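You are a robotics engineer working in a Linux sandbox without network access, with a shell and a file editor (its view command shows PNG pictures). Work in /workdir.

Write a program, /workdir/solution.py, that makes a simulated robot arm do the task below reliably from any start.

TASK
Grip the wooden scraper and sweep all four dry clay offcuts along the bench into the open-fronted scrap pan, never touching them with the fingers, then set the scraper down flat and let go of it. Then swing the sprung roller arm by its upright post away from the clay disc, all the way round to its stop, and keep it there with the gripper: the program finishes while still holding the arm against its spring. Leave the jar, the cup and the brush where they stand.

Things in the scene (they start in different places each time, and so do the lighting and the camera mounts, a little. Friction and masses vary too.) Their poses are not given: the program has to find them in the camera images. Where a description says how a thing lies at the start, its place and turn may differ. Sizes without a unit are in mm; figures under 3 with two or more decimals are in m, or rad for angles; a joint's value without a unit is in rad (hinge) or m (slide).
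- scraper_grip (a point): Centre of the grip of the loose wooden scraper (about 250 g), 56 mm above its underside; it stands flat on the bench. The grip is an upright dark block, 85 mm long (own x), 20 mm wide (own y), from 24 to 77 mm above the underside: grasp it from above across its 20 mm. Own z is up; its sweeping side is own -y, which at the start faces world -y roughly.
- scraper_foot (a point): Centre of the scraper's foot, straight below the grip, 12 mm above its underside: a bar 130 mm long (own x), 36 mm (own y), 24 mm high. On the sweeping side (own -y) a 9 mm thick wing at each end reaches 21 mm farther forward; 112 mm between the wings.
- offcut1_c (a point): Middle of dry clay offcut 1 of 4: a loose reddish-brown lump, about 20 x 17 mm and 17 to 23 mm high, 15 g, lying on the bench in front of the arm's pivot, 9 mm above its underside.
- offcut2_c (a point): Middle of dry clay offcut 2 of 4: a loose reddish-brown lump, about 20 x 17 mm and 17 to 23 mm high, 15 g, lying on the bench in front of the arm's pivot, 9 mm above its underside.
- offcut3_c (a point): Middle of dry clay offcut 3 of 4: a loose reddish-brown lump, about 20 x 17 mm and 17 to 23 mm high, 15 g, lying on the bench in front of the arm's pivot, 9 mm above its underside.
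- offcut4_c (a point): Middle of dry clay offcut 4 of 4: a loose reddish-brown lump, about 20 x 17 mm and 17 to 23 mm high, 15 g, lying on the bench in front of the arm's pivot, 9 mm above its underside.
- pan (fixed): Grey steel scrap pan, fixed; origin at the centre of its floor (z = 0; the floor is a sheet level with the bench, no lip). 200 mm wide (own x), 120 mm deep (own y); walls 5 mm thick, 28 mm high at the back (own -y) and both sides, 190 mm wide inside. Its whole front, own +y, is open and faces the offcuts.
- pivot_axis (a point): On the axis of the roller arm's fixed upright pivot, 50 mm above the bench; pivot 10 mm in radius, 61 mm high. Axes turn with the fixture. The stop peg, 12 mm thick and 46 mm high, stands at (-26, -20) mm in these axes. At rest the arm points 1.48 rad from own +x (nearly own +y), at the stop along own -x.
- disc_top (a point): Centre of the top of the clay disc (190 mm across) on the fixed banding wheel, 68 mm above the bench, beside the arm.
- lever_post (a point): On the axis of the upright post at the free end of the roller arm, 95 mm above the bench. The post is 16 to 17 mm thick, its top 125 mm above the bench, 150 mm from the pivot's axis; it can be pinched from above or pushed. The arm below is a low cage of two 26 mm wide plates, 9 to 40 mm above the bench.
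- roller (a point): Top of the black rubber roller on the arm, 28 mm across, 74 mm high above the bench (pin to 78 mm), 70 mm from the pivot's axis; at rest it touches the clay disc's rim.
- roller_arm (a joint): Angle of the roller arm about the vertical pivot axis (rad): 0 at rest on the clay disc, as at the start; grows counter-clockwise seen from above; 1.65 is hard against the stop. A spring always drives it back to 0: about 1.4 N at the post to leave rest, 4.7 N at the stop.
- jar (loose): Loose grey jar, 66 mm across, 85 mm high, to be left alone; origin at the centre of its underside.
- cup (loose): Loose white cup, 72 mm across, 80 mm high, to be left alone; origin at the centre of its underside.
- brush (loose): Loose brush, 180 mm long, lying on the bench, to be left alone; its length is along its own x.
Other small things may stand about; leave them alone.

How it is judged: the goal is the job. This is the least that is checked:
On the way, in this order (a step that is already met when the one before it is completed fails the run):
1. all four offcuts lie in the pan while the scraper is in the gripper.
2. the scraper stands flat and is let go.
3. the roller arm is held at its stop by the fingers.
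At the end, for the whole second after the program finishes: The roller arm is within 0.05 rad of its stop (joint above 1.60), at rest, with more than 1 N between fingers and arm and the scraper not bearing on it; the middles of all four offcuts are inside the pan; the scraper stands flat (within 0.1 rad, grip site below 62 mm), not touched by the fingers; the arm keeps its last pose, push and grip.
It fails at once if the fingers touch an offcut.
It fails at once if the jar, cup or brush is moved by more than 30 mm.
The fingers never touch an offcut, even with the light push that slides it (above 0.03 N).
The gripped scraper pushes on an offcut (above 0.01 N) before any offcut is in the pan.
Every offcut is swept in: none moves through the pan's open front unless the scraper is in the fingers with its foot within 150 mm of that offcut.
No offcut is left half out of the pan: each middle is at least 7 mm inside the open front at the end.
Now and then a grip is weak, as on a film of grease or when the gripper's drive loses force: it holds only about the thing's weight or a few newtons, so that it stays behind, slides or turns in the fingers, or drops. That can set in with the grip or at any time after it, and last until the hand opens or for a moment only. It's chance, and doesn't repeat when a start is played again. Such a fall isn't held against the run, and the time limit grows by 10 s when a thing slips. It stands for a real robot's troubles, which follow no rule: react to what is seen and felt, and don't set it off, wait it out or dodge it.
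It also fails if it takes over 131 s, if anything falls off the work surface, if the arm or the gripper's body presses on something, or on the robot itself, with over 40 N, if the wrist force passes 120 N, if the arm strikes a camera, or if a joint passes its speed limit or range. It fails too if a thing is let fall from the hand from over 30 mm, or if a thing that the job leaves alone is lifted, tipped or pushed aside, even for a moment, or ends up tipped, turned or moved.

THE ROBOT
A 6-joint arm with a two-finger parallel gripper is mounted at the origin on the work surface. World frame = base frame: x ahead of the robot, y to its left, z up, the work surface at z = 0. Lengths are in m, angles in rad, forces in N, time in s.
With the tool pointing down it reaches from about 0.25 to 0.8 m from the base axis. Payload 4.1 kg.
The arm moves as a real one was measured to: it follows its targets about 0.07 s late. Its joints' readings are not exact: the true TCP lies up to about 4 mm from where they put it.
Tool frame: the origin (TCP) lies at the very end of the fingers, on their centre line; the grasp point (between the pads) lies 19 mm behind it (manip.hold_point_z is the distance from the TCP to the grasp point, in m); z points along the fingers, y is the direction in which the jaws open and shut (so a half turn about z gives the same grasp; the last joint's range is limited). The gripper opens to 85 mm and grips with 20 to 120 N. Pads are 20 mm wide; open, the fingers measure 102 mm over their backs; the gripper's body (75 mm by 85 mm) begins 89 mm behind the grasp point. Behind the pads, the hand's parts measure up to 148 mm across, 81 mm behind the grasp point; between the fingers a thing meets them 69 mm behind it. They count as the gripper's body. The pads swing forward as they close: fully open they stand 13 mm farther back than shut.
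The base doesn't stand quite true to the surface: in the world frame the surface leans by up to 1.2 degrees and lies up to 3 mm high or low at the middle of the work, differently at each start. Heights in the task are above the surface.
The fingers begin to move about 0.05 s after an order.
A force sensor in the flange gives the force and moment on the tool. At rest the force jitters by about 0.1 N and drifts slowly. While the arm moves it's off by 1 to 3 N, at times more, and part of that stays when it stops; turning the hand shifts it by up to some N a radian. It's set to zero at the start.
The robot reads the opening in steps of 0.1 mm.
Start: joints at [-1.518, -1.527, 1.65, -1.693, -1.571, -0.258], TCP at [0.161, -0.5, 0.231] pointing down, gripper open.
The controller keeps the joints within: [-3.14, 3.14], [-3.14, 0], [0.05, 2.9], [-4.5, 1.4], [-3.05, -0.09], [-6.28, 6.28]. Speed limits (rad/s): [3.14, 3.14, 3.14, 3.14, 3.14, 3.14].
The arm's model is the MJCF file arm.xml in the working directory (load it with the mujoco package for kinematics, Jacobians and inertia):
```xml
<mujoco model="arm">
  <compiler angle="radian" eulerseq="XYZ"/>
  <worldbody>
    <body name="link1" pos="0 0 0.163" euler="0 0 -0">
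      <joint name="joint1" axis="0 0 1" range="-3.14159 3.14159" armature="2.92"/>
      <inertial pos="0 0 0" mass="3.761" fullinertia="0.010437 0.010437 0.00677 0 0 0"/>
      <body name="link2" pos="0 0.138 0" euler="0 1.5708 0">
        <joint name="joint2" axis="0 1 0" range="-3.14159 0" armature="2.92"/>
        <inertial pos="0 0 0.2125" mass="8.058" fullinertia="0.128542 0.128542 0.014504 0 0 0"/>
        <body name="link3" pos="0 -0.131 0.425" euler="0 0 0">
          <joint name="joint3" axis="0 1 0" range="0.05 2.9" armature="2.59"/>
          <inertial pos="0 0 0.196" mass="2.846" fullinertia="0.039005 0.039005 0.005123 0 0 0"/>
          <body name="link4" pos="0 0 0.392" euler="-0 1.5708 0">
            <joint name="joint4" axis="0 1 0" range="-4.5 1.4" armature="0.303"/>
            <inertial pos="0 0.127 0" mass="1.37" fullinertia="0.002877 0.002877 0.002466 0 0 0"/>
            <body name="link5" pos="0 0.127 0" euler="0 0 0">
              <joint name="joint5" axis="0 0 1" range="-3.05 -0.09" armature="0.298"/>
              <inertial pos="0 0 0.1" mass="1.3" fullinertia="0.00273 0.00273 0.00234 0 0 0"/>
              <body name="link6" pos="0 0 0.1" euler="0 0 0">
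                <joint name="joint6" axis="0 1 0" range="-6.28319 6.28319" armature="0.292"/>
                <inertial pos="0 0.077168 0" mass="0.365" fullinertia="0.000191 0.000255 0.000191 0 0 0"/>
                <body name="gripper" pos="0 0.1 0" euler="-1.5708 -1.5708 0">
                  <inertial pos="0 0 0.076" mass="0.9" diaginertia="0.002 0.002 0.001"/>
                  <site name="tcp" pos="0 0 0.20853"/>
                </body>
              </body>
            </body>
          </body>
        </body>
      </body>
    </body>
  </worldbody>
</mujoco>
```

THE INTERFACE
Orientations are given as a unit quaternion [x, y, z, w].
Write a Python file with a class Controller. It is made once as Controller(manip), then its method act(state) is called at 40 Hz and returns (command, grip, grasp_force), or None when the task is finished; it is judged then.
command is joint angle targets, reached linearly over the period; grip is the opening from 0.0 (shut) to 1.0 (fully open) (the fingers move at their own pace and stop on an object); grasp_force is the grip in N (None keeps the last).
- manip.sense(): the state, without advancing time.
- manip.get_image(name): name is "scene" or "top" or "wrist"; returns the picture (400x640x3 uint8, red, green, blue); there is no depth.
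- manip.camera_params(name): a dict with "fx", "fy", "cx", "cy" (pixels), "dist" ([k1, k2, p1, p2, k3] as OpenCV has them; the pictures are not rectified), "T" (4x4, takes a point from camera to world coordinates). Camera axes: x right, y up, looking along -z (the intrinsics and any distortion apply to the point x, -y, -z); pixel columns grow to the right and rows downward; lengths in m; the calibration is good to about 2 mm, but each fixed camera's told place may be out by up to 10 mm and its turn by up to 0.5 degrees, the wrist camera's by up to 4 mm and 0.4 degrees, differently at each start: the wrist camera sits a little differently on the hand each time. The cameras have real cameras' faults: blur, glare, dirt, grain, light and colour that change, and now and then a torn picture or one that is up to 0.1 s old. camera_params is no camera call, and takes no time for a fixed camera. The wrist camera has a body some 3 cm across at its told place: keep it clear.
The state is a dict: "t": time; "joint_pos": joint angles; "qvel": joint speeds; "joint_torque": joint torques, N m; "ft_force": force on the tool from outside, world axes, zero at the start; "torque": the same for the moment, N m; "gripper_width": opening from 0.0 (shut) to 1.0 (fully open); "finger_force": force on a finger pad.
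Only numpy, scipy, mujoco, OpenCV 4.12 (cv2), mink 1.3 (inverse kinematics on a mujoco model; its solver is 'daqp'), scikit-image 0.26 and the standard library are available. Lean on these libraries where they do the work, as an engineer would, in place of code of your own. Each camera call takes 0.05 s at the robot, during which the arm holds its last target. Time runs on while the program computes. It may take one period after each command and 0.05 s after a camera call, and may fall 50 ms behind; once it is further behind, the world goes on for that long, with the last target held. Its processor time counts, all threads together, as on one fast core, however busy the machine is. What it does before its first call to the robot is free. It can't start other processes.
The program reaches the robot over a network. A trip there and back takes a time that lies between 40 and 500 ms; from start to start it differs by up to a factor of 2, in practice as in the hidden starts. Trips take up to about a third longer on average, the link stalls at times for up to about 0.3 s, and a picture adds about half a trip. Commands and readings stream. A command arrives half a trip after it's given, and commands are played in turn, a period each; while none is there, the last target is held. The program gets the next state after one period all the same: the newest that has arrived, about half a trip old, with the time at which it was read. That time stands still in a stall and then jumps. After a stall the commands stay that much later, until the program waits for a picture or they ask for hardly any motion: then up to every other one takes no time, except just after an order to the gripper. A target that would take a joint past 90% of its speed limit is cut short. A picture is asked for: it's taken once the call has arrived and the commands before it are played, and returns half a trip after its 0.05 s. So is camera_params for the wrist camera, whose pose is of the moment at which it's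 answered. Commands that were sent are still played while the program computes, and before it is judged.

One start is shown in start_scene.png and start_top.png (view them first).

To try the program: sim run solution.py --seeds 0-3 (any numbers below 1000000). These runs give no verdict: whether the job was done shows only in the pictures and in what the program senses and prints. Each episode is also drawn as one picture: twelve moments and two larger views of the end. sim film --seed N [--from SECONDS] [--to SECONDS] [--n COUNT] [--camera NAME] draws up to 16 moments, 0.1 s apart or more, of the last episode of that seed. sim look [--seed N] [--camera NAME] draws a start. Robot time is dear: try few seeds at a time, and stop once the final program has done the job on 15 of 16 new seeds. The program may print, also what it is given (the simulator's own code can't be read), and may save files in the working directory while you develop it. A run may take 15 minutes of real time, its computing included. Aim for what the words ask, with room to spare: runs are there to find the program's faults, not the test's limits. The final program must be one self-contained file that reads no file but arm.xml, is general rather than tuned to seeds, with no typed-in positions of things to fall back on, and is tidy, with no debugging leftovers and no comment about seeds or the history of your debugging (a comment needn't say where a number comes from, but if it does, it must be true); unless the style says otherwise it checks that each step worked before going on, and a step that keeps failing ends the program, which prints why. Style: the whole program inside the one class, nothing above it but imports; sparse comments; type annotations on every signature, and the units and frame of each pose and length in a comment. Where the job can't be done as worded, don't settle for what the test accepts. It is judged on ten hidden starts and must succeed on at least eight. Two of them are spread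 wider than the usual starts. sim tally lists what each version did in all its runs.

View /workdir/start_scene.png

View /workdir/start_top.png

```bash
cd /workdir; ls -la; sim --help; sim run --help; sim look --help; sim film --help; nproc; python -V
```

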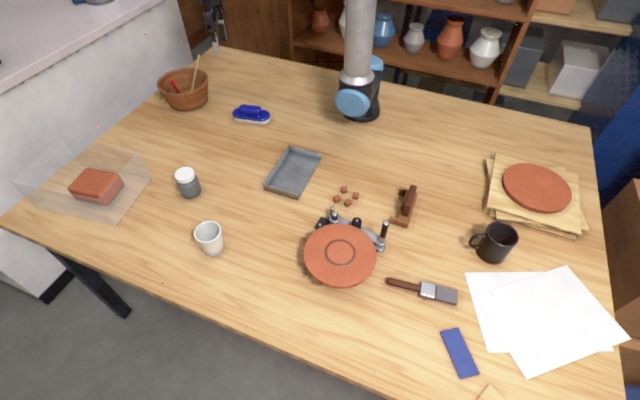

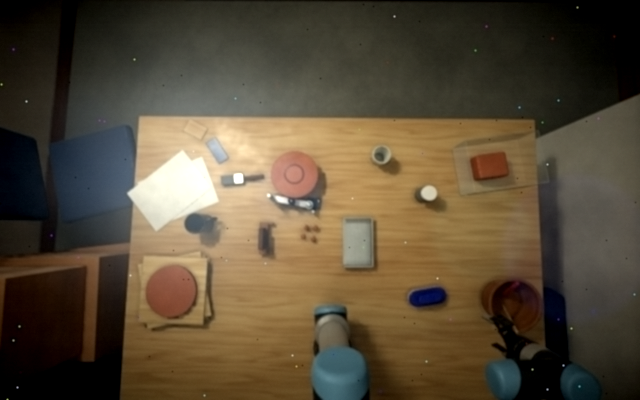

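```text
total 604
drwxr-xr-x  3 agent agent   4096 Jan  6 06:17 .
drwxr-xr-x 23 root  root    4096 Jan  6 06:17 ..
-rw-r--r--  1 agent agent   1909 Jan  1  1970 arm.xml
drwxr-xr-x  2 agent agent   4096 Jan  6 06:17 pics
-rw-r--r--  1 agent agent 342145 Jan  1  1970 start_scene.png
-rw-r--r--  1 agent agent 257456 Jan  1  1970 start_top.png
usage: sim [-h] {run,look,film,tally} ...

positional arguments:
  {run,look,film,tally}

options:
  -h, --help            show this help message and exit
usage: sim run [-h] [--seeds SEEDS] [--film] program

positional arguments:
  program

options:
  -h, --help     show this help message and exit
  --seeds SEEDS
  --film
usage: sim look [-h] [--seed SEED] [--camera CAMERA]

options:
  -h, --help       show this help message and exit
  --seed SEED
  --camera CAMERA
usage: sim film [-h] [--seed SEED] [--from START] [--to STOP] [--n N]
                [--camera CAMERA]

options:
  -h, --help       show this help message and exit
  --seed SEED
  --from START
  --to STOP
  --n N
  --camera CAMERA
4
Python 3.13.15
```

```bash
cd /workdir; for s in 0 1 2 3 4 5; do sim look --seed $s --camera top; done; sim look --seed 0 --camera wrist; sim look --seed 0 --camera scene; ls pics; sim tally
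```

```text
picture: /workdir/pics/look_1.png
picture: /workdir/pics/look_2.png
picture: /workdir/pics/look_3.png
picture: /workdir/pics/look_4.png
picture: /workdir/pics/look_5.png
picture: /workdir/pics/look_6.png
picture: /workdir/pics/look_7.png
picture: /workdir/pics/look_8.png
look_1.png
look_2.png
look_3.png
look_4.png
look_5.png
look_6.png
look_7.png
look_8.png
no runs yet
```

```bash
cd /workdir; python -c "
import cv2,numpy as np
ims=[cv2.imread(f'pics/look_{i}.png') for i in range(1,9)]
print([i.shape for i in ims])
ims=[cv2.resize(i,(640,400)) for i in ims]
cv2.imwrite('m.png',np.vstack([np.hstack(ims[i:i+2]) for i in range(0,8,2)]))"
```

View /workdir/m.png

```text
[(400, 640, 3), (400, 640, 3), (400, 640, 3), (400, 640, 3), (400, 640, 3), (400, 640, 3), (400, 640, 3), (400, 640, 3)]
```

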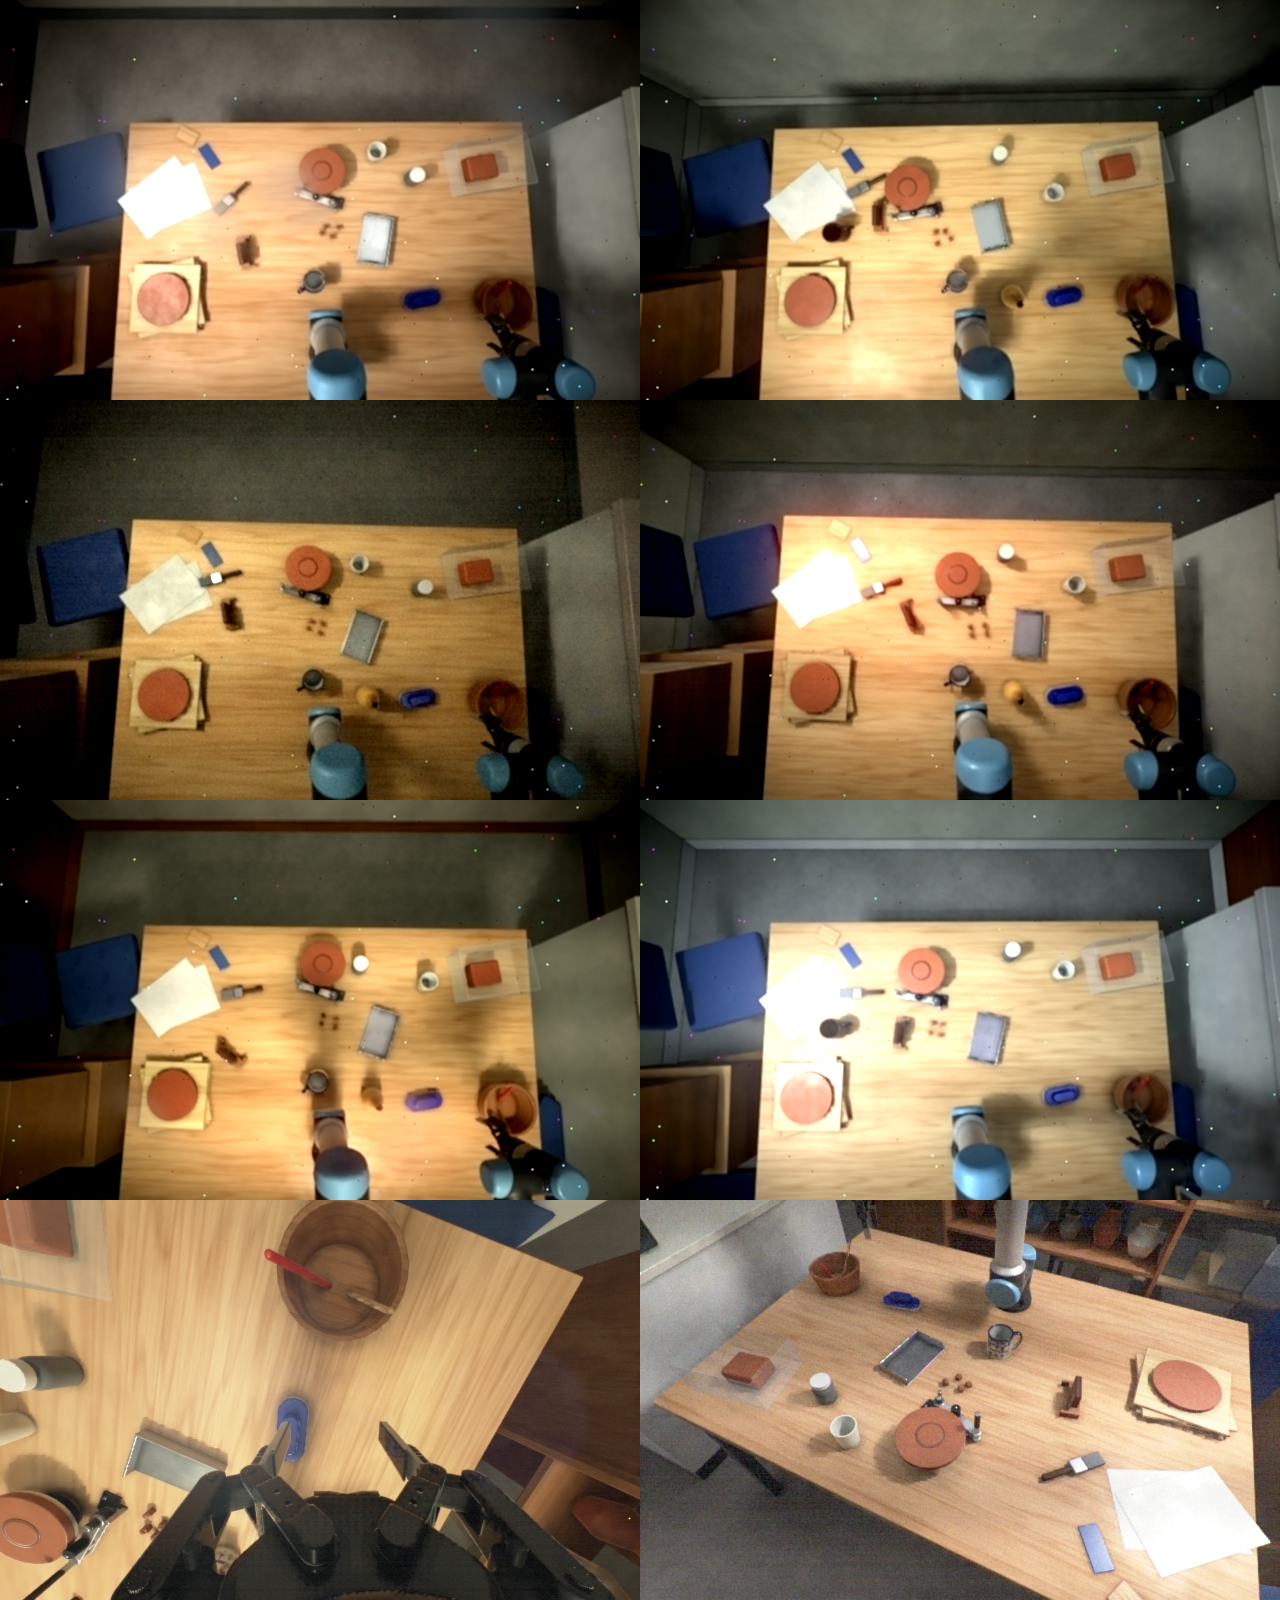

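```bash
cd /workdir; mkdir -p data; cat > probe.py <<'E'
import numpy as np, mujoco, cv2, pickle, time
from scipy.spatial.transform import Rotation as Ro
class Controller:
    def __init__(s, manip):
        s.m=manip; s.model=mujoco.MjModel.from_xml_path('arm.xml'); s.d=mujoco.MjData(s.model); s.g=s.run(); s.log=[]
    def fk(s,q):
        s.d.qpos[:]=q; mujoco.mj_kinematics(s.model,s.d); mujoco.mj_comPos(s.model,s.d)
        T=np.eye(4); T[:3,:3]=s.d.site_xmat[0].reshape(3,3); T[:3,3]=s.d.site_xpos[0]; return T
    def ik(s,p,R,q):
        q=q.copy()
        for i in range(50):
            T=s.fk(q); e=np.r_[p-T[:3,3],Ro.from_matrix(R@T[:3,:3].T).as_rotvec()]
            J=np.zeros((6,6)); mujoco.mj_jacSite(s.model,s.d,J[:3],J[3:],0)
            dq=np.linalg.solve(J,e); q+=dq*min(1,.3/np.abs(dq).max())
            if np.abs(e).max()<1e-6: break
        return q
    def shot(s,n):
        t=s.m.sense()['t']; im=s.m.get_image(n); c=s.m.camera_params(n); st=s.m.sense()
        s.log.append((n,im,c,s.fk(st['joint_pos']),s.fk(s.q))); print(n,t,st['t'])
        return c
    def run(s):
        s.q=np.array(s.st['joint_pos']); print(s.st, s.m.hold_point_z, [a for a in dir(s.m) if a[0]!='_'])
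        np.set_printoptions(precision=4,suppress=True)
        for n in ('top','scene','wrist'): c=s.shot(n); print(c)
        T=s.fk(s.q); print(T); print(np.linalg.inv(T)@np.array(c['T']))
        def Rz(a): return Ro.from_euler('z',a).as_matrix()@np.diag([1,-1,-1.])
        for p,a in [((.45,-.1,.25),0),((.45,.1,.25),0),((.45,.25,.2),0),((.5,0,.2),0)]:
            q1=s.ik(np.array(p),Rz(a),s.q); q0=s.q; print(q1)
            n=int(max(1,np.abs(q1-q0).max()/.8)*40)
            for i in range(n):
                u=(i+1)/n; s.q=q0+(q1-q0)*(u*u*(3-2*u)); yield s.q,1.,None
            for i in range(12): yield s.q,1.,None
            c=s.shot('wrist'); print(np.linalg.inv(s.fk(s.q))@np.array(c['T']))
        pickle.dump(s.log,open(f'data/p{int(time.time())}.pkl','wb'))
    def act(s,st):
        s.st=st; return next(s.g,None)
E
sim run probe.py --seeds 0; ls data
```

```text
seed 0: ran (11.6 s)
  peaks (forces smoothed over 0.04 s; joint_speed as a share of its limit): {'wrist_N': 2.43, 'joint_speed': 0.38}
  printed:
    {'t': 0.0, 'joint_pos': array([-1.518108, -1.527108,  1.649628, -1.6932  , -1.5708  , -0.258132]), 'qvel': array([ 0.00035009, -0.00038529, -0.00063117, -0.00058147,  0.00020951,
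           -0.00022548]), 'joint_torque': array([-1.33249142e-01, -2.43302278e+01, -2.29786702e+01, -2.57331584e+00,
           -8.02211864e-03,  2.09101561e-02]), 'ft_force': array([0., 0., 0.]), 'torque': array([-5.15648641e-05, -7.25534112e-04,  4.38883130e-04]), 'finger_force': 0.0, 'gripper_width': 0.9997189695550351} 0.0188 ['IKError', 'camera_params', 'get_image', 'hold_point_z', 'sense']
    top 0.0 0.35
    {'fx': 291.4111111111111, 'fy': 291.23333333333335, 'cx': 320.6222222222222, 'cy': 203.5888888888889, 'dist': array([0., 0., 0., 0., 0.]), 'T': array([[-0.0102,  0.9946, -0.1032,  0.4734],
           [-0.9999, -0.0111, -0.0083,  0.0171],
           [-0.0094,  0.1031,  0.9946,  1.222 ],
           [ 0.    ,  0.    ,  0.    ,  1.    ]])}
    scene 0.35 0.8417
    {'fx': 361.84166666666664, 'fy': 361.3666666666667, 'cx': 319.43333333333334, 'cy': 198.23333333333332, 'dist': array([-0.0513,  0.063 , -0.0003,  0.0013, -0.0217]), 'T': array([[-0.4174, -0.7161,  0.5594,  1.1507],
           [ 0.9085, -0.3428,  0.2391,  0.2898],
           [ 0.0206,  0.608 ,  0.7937,  0.9017],
           [ 0.    ,  0.    ,  0.    ,  1.    ]])}
    wrist 0.8417 1.6
    {'fx': 193.41333333333333, 'fy': 194.0, 'cx': 324.12666666666667, 'cy': 198.70666666666668, 'dist': array([0., 0., 0., 0., 0.]), 'T': array([[-0.9521,  0.2964,  0.0751,  0.1914],
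           [-0.3058, -0.9226, -0.235 , -0.5665],
           [-0.0004, -0.2467,  0.9691,  0.4181],
           [ 0.    ,  0.    ,  0.    ,  1.    ]])}
    [[ 0.3058 -0.9521 -0.      0.1605]
     [-0.9521 -0.3058  0.0001 -0.4998]
     [-0.0001 -0.     -1.      0.2311]
     [ 0.      0.      0.      1.    ]]
    [[-0.0001  0.9691  0.2466  0.0729]
     [ 1.     -0.      0.0004 -0.009 ]
     [ 0.0004  0.2466 -0.9691 -0.187 ]
     [ 0.      0.      0.      1.    ]]
    [-0.5136 -1.6888  1.7565 -1.6385 -1.5708 -0.5136]
    wrist 3.1583 3.9083
    [[-0.      0.9691  0.2466  0.0729]
     [ 1.     -0.0001  0.0004 -0.009 ]
     [ 0.0004  0.2466 -0.9691 -0.187 ]
     [ 0.      0.      0.      1.    ]]
    [-0.0763 -1.6888  1.7565 -1.6385 -1.5708 -0.0763]
    wrist 5.2167 5.9917
    [[-0.      0.9691  0.2466  0.0729]
     [ 1.     -0.0001  0.0004 -0.009 ]
     [ 0.0004  0.2466 -0.9691 -0.187 ]
     [ 0.      0.      0.      1.    ]]
    [ 0.2438 -1.5399  1.7435 -1.7744 -1.5708  0.2438]
    wrist 7.3083 8.0833
    [[-0.      0.9691  0.2466  0.0729]
     [ 1.     -0.0001  0.0004 -0.009 ]
     [ 0.0004  0.2466 -0.9691 -0.187 ]
     [ 0.      0.      0.      1.    ]]
    [-0.2713 -1.5759  1.78   -1.7749 -1.5708 -0.2713]
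    wrist 9.3583 10.1667
    [[-0.      0.9691  0.2466  0.0729]
     [ 1.     -0.0001  0.0004 -0.009 ]
     [ 0.0004  0.2466 -0.9691 -0.187 ]
     [ 0.      0.      0.      1.    ]]
seed 0 drawn, picture: /workdir/pics/film_1_0.png
1 run
p1799216401.pkl
```

```bash
cd /workdir; python -c "
import cv2,numpy as np,pickle,glob
L=pickle.load(open(glob.glob('data/*.pkl')[0],'rb'))
ims=[cv2.resize(l[1][:,:,::-1],None,fx=1.5,fy=1.5,interpolation=cv2.INTER_CUBIC) for l in L[3:]]
cv2.imwrite('m.png',np.vstack([np.hstack(ims[i:i+2]) for i in range(0,4,2)]))"
```

View /workdir/m.png

View /workdir/pics/film_1_0.png

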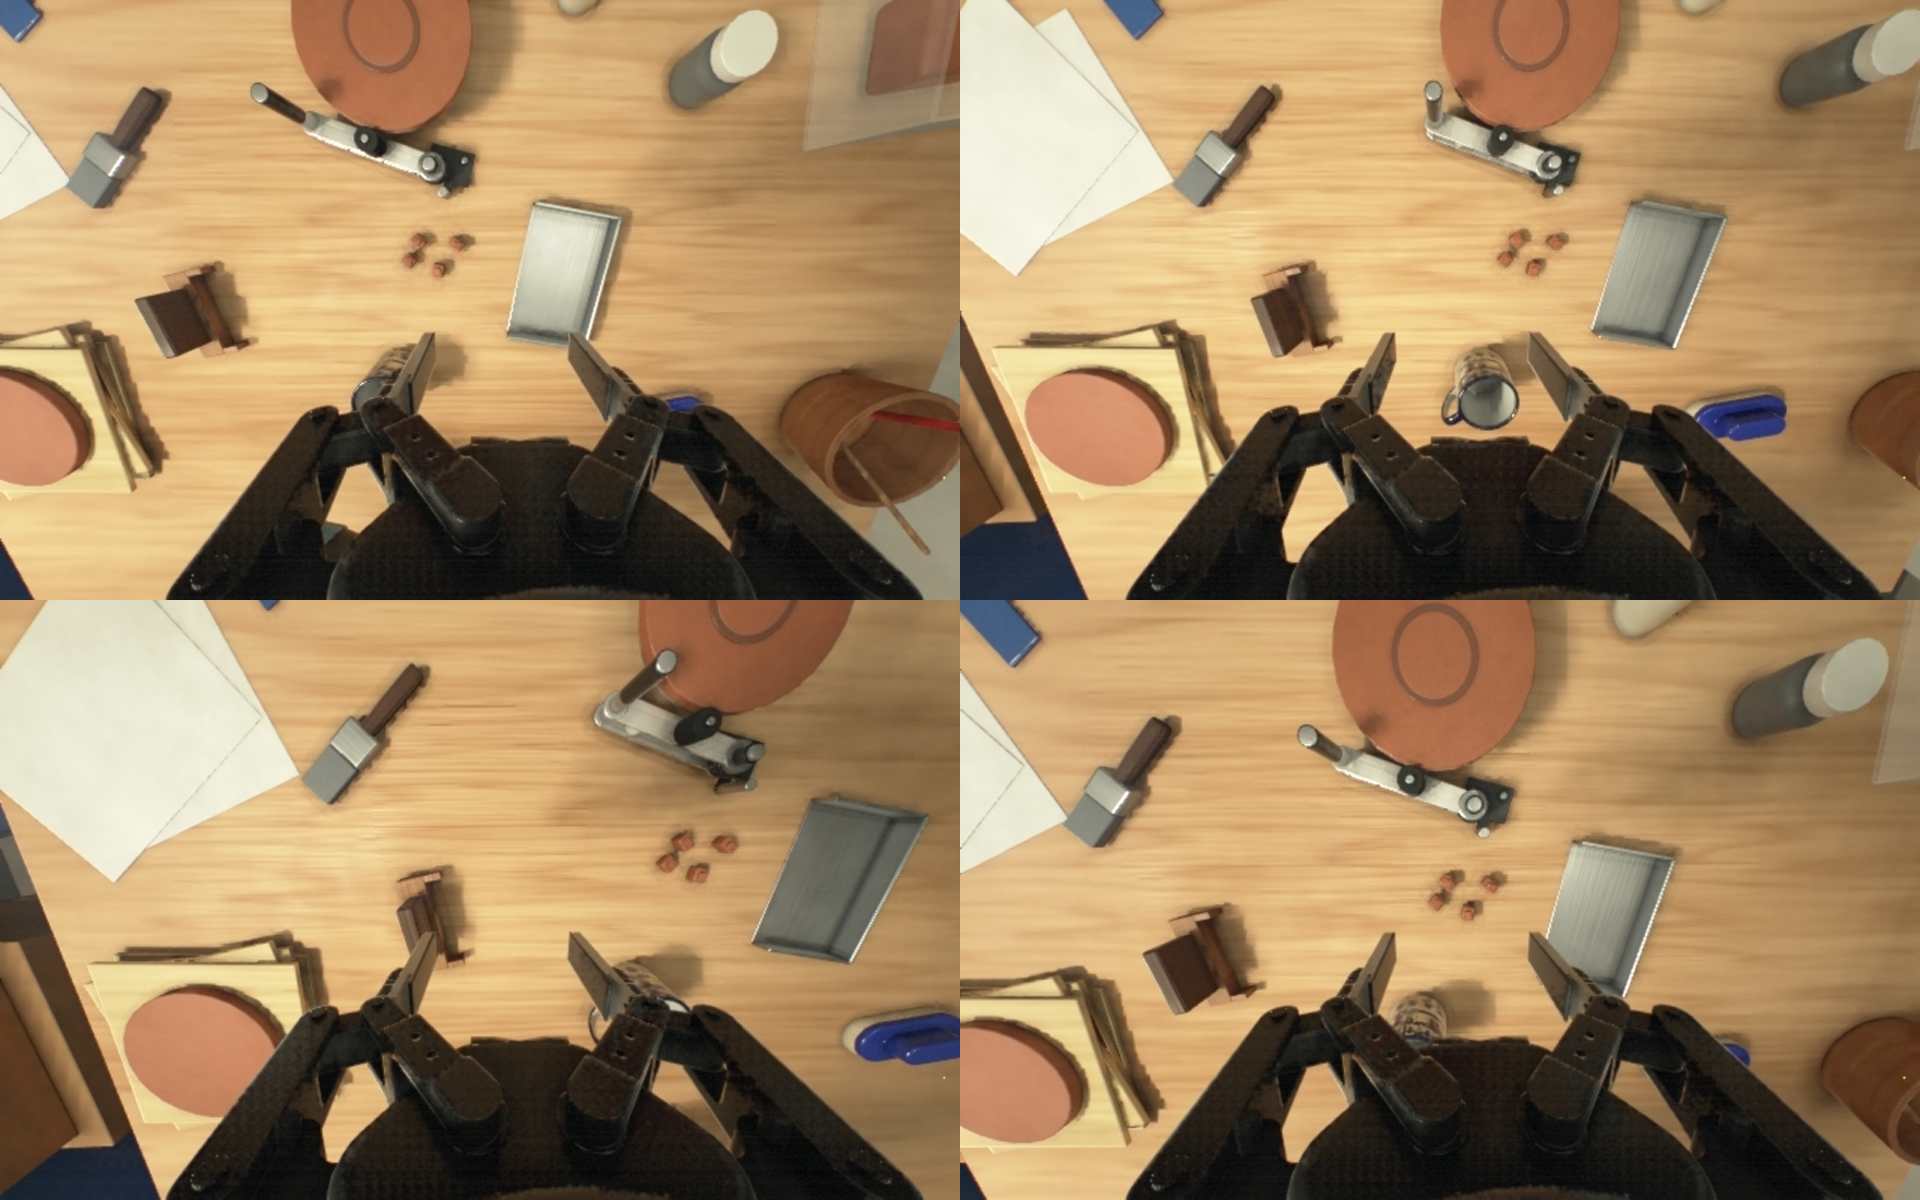

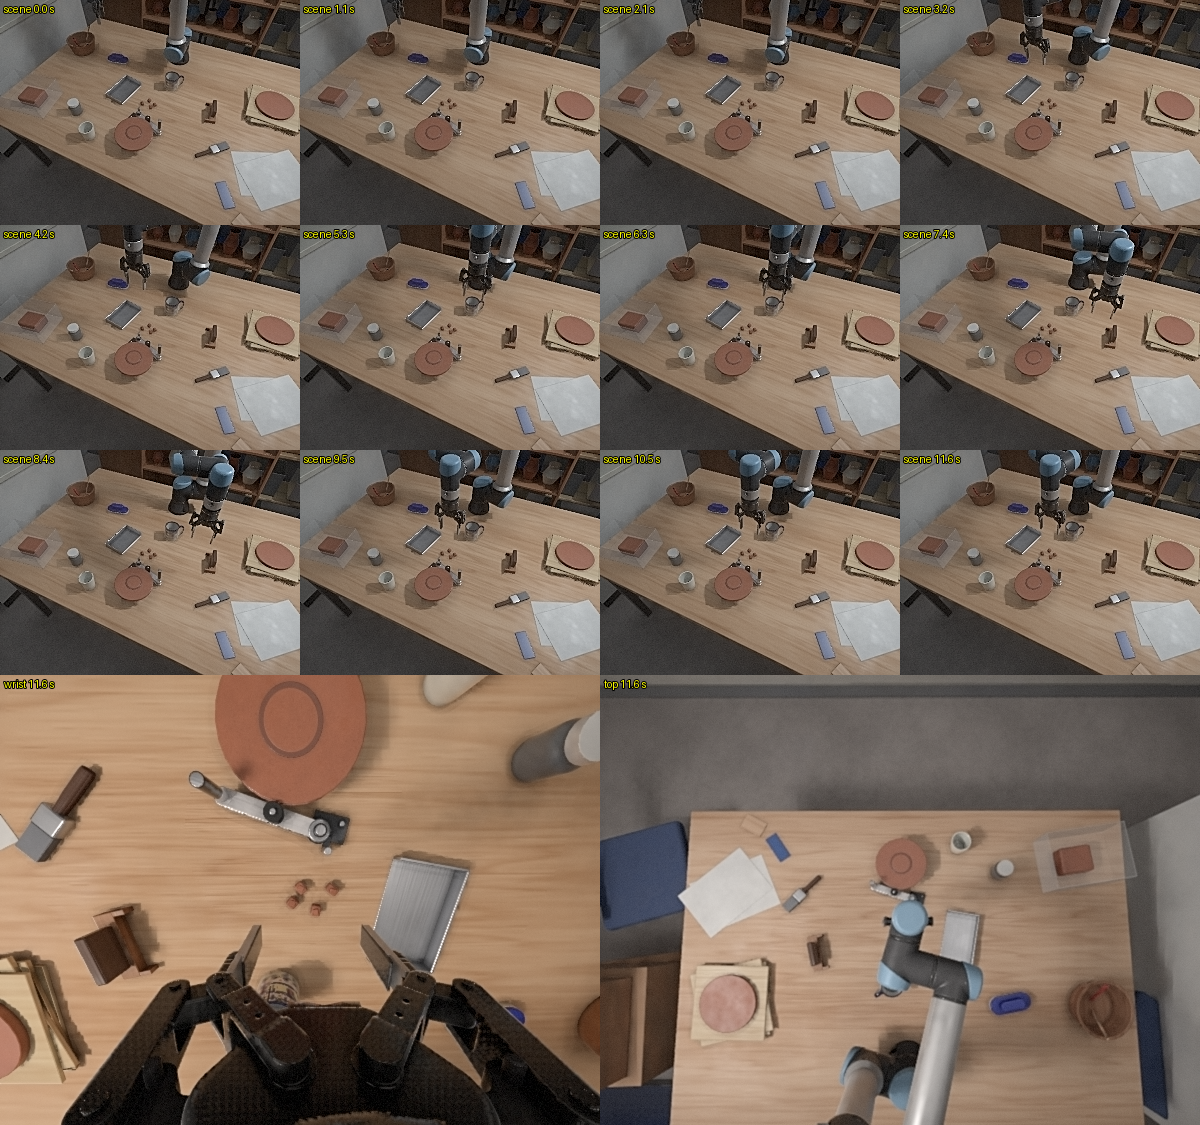

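```bash
cd /workdir; for s in $(seq 6 29); do sim look --seed $s --camera top >/dev/null; done; python -c "
import cv2,numpy as np
ims=[cv2.resize(cv2.imread(f'pics/look_{i}.png')[120:330,170:450],None,fx=1.6,fy=1.6,interpolation=cv2.INTER_CUBIC) for i in range(9,33)]
for k,i in enumerate(ims): cv2.putText(i,str(k+6),(5,25),0,.8,(0,255,0),2)
cv2.imwrite('m.png',np.vstack([np.hstack(ims[i:i+4]) for i in range(0,24,4)]))"
```

View /workdir/m.png

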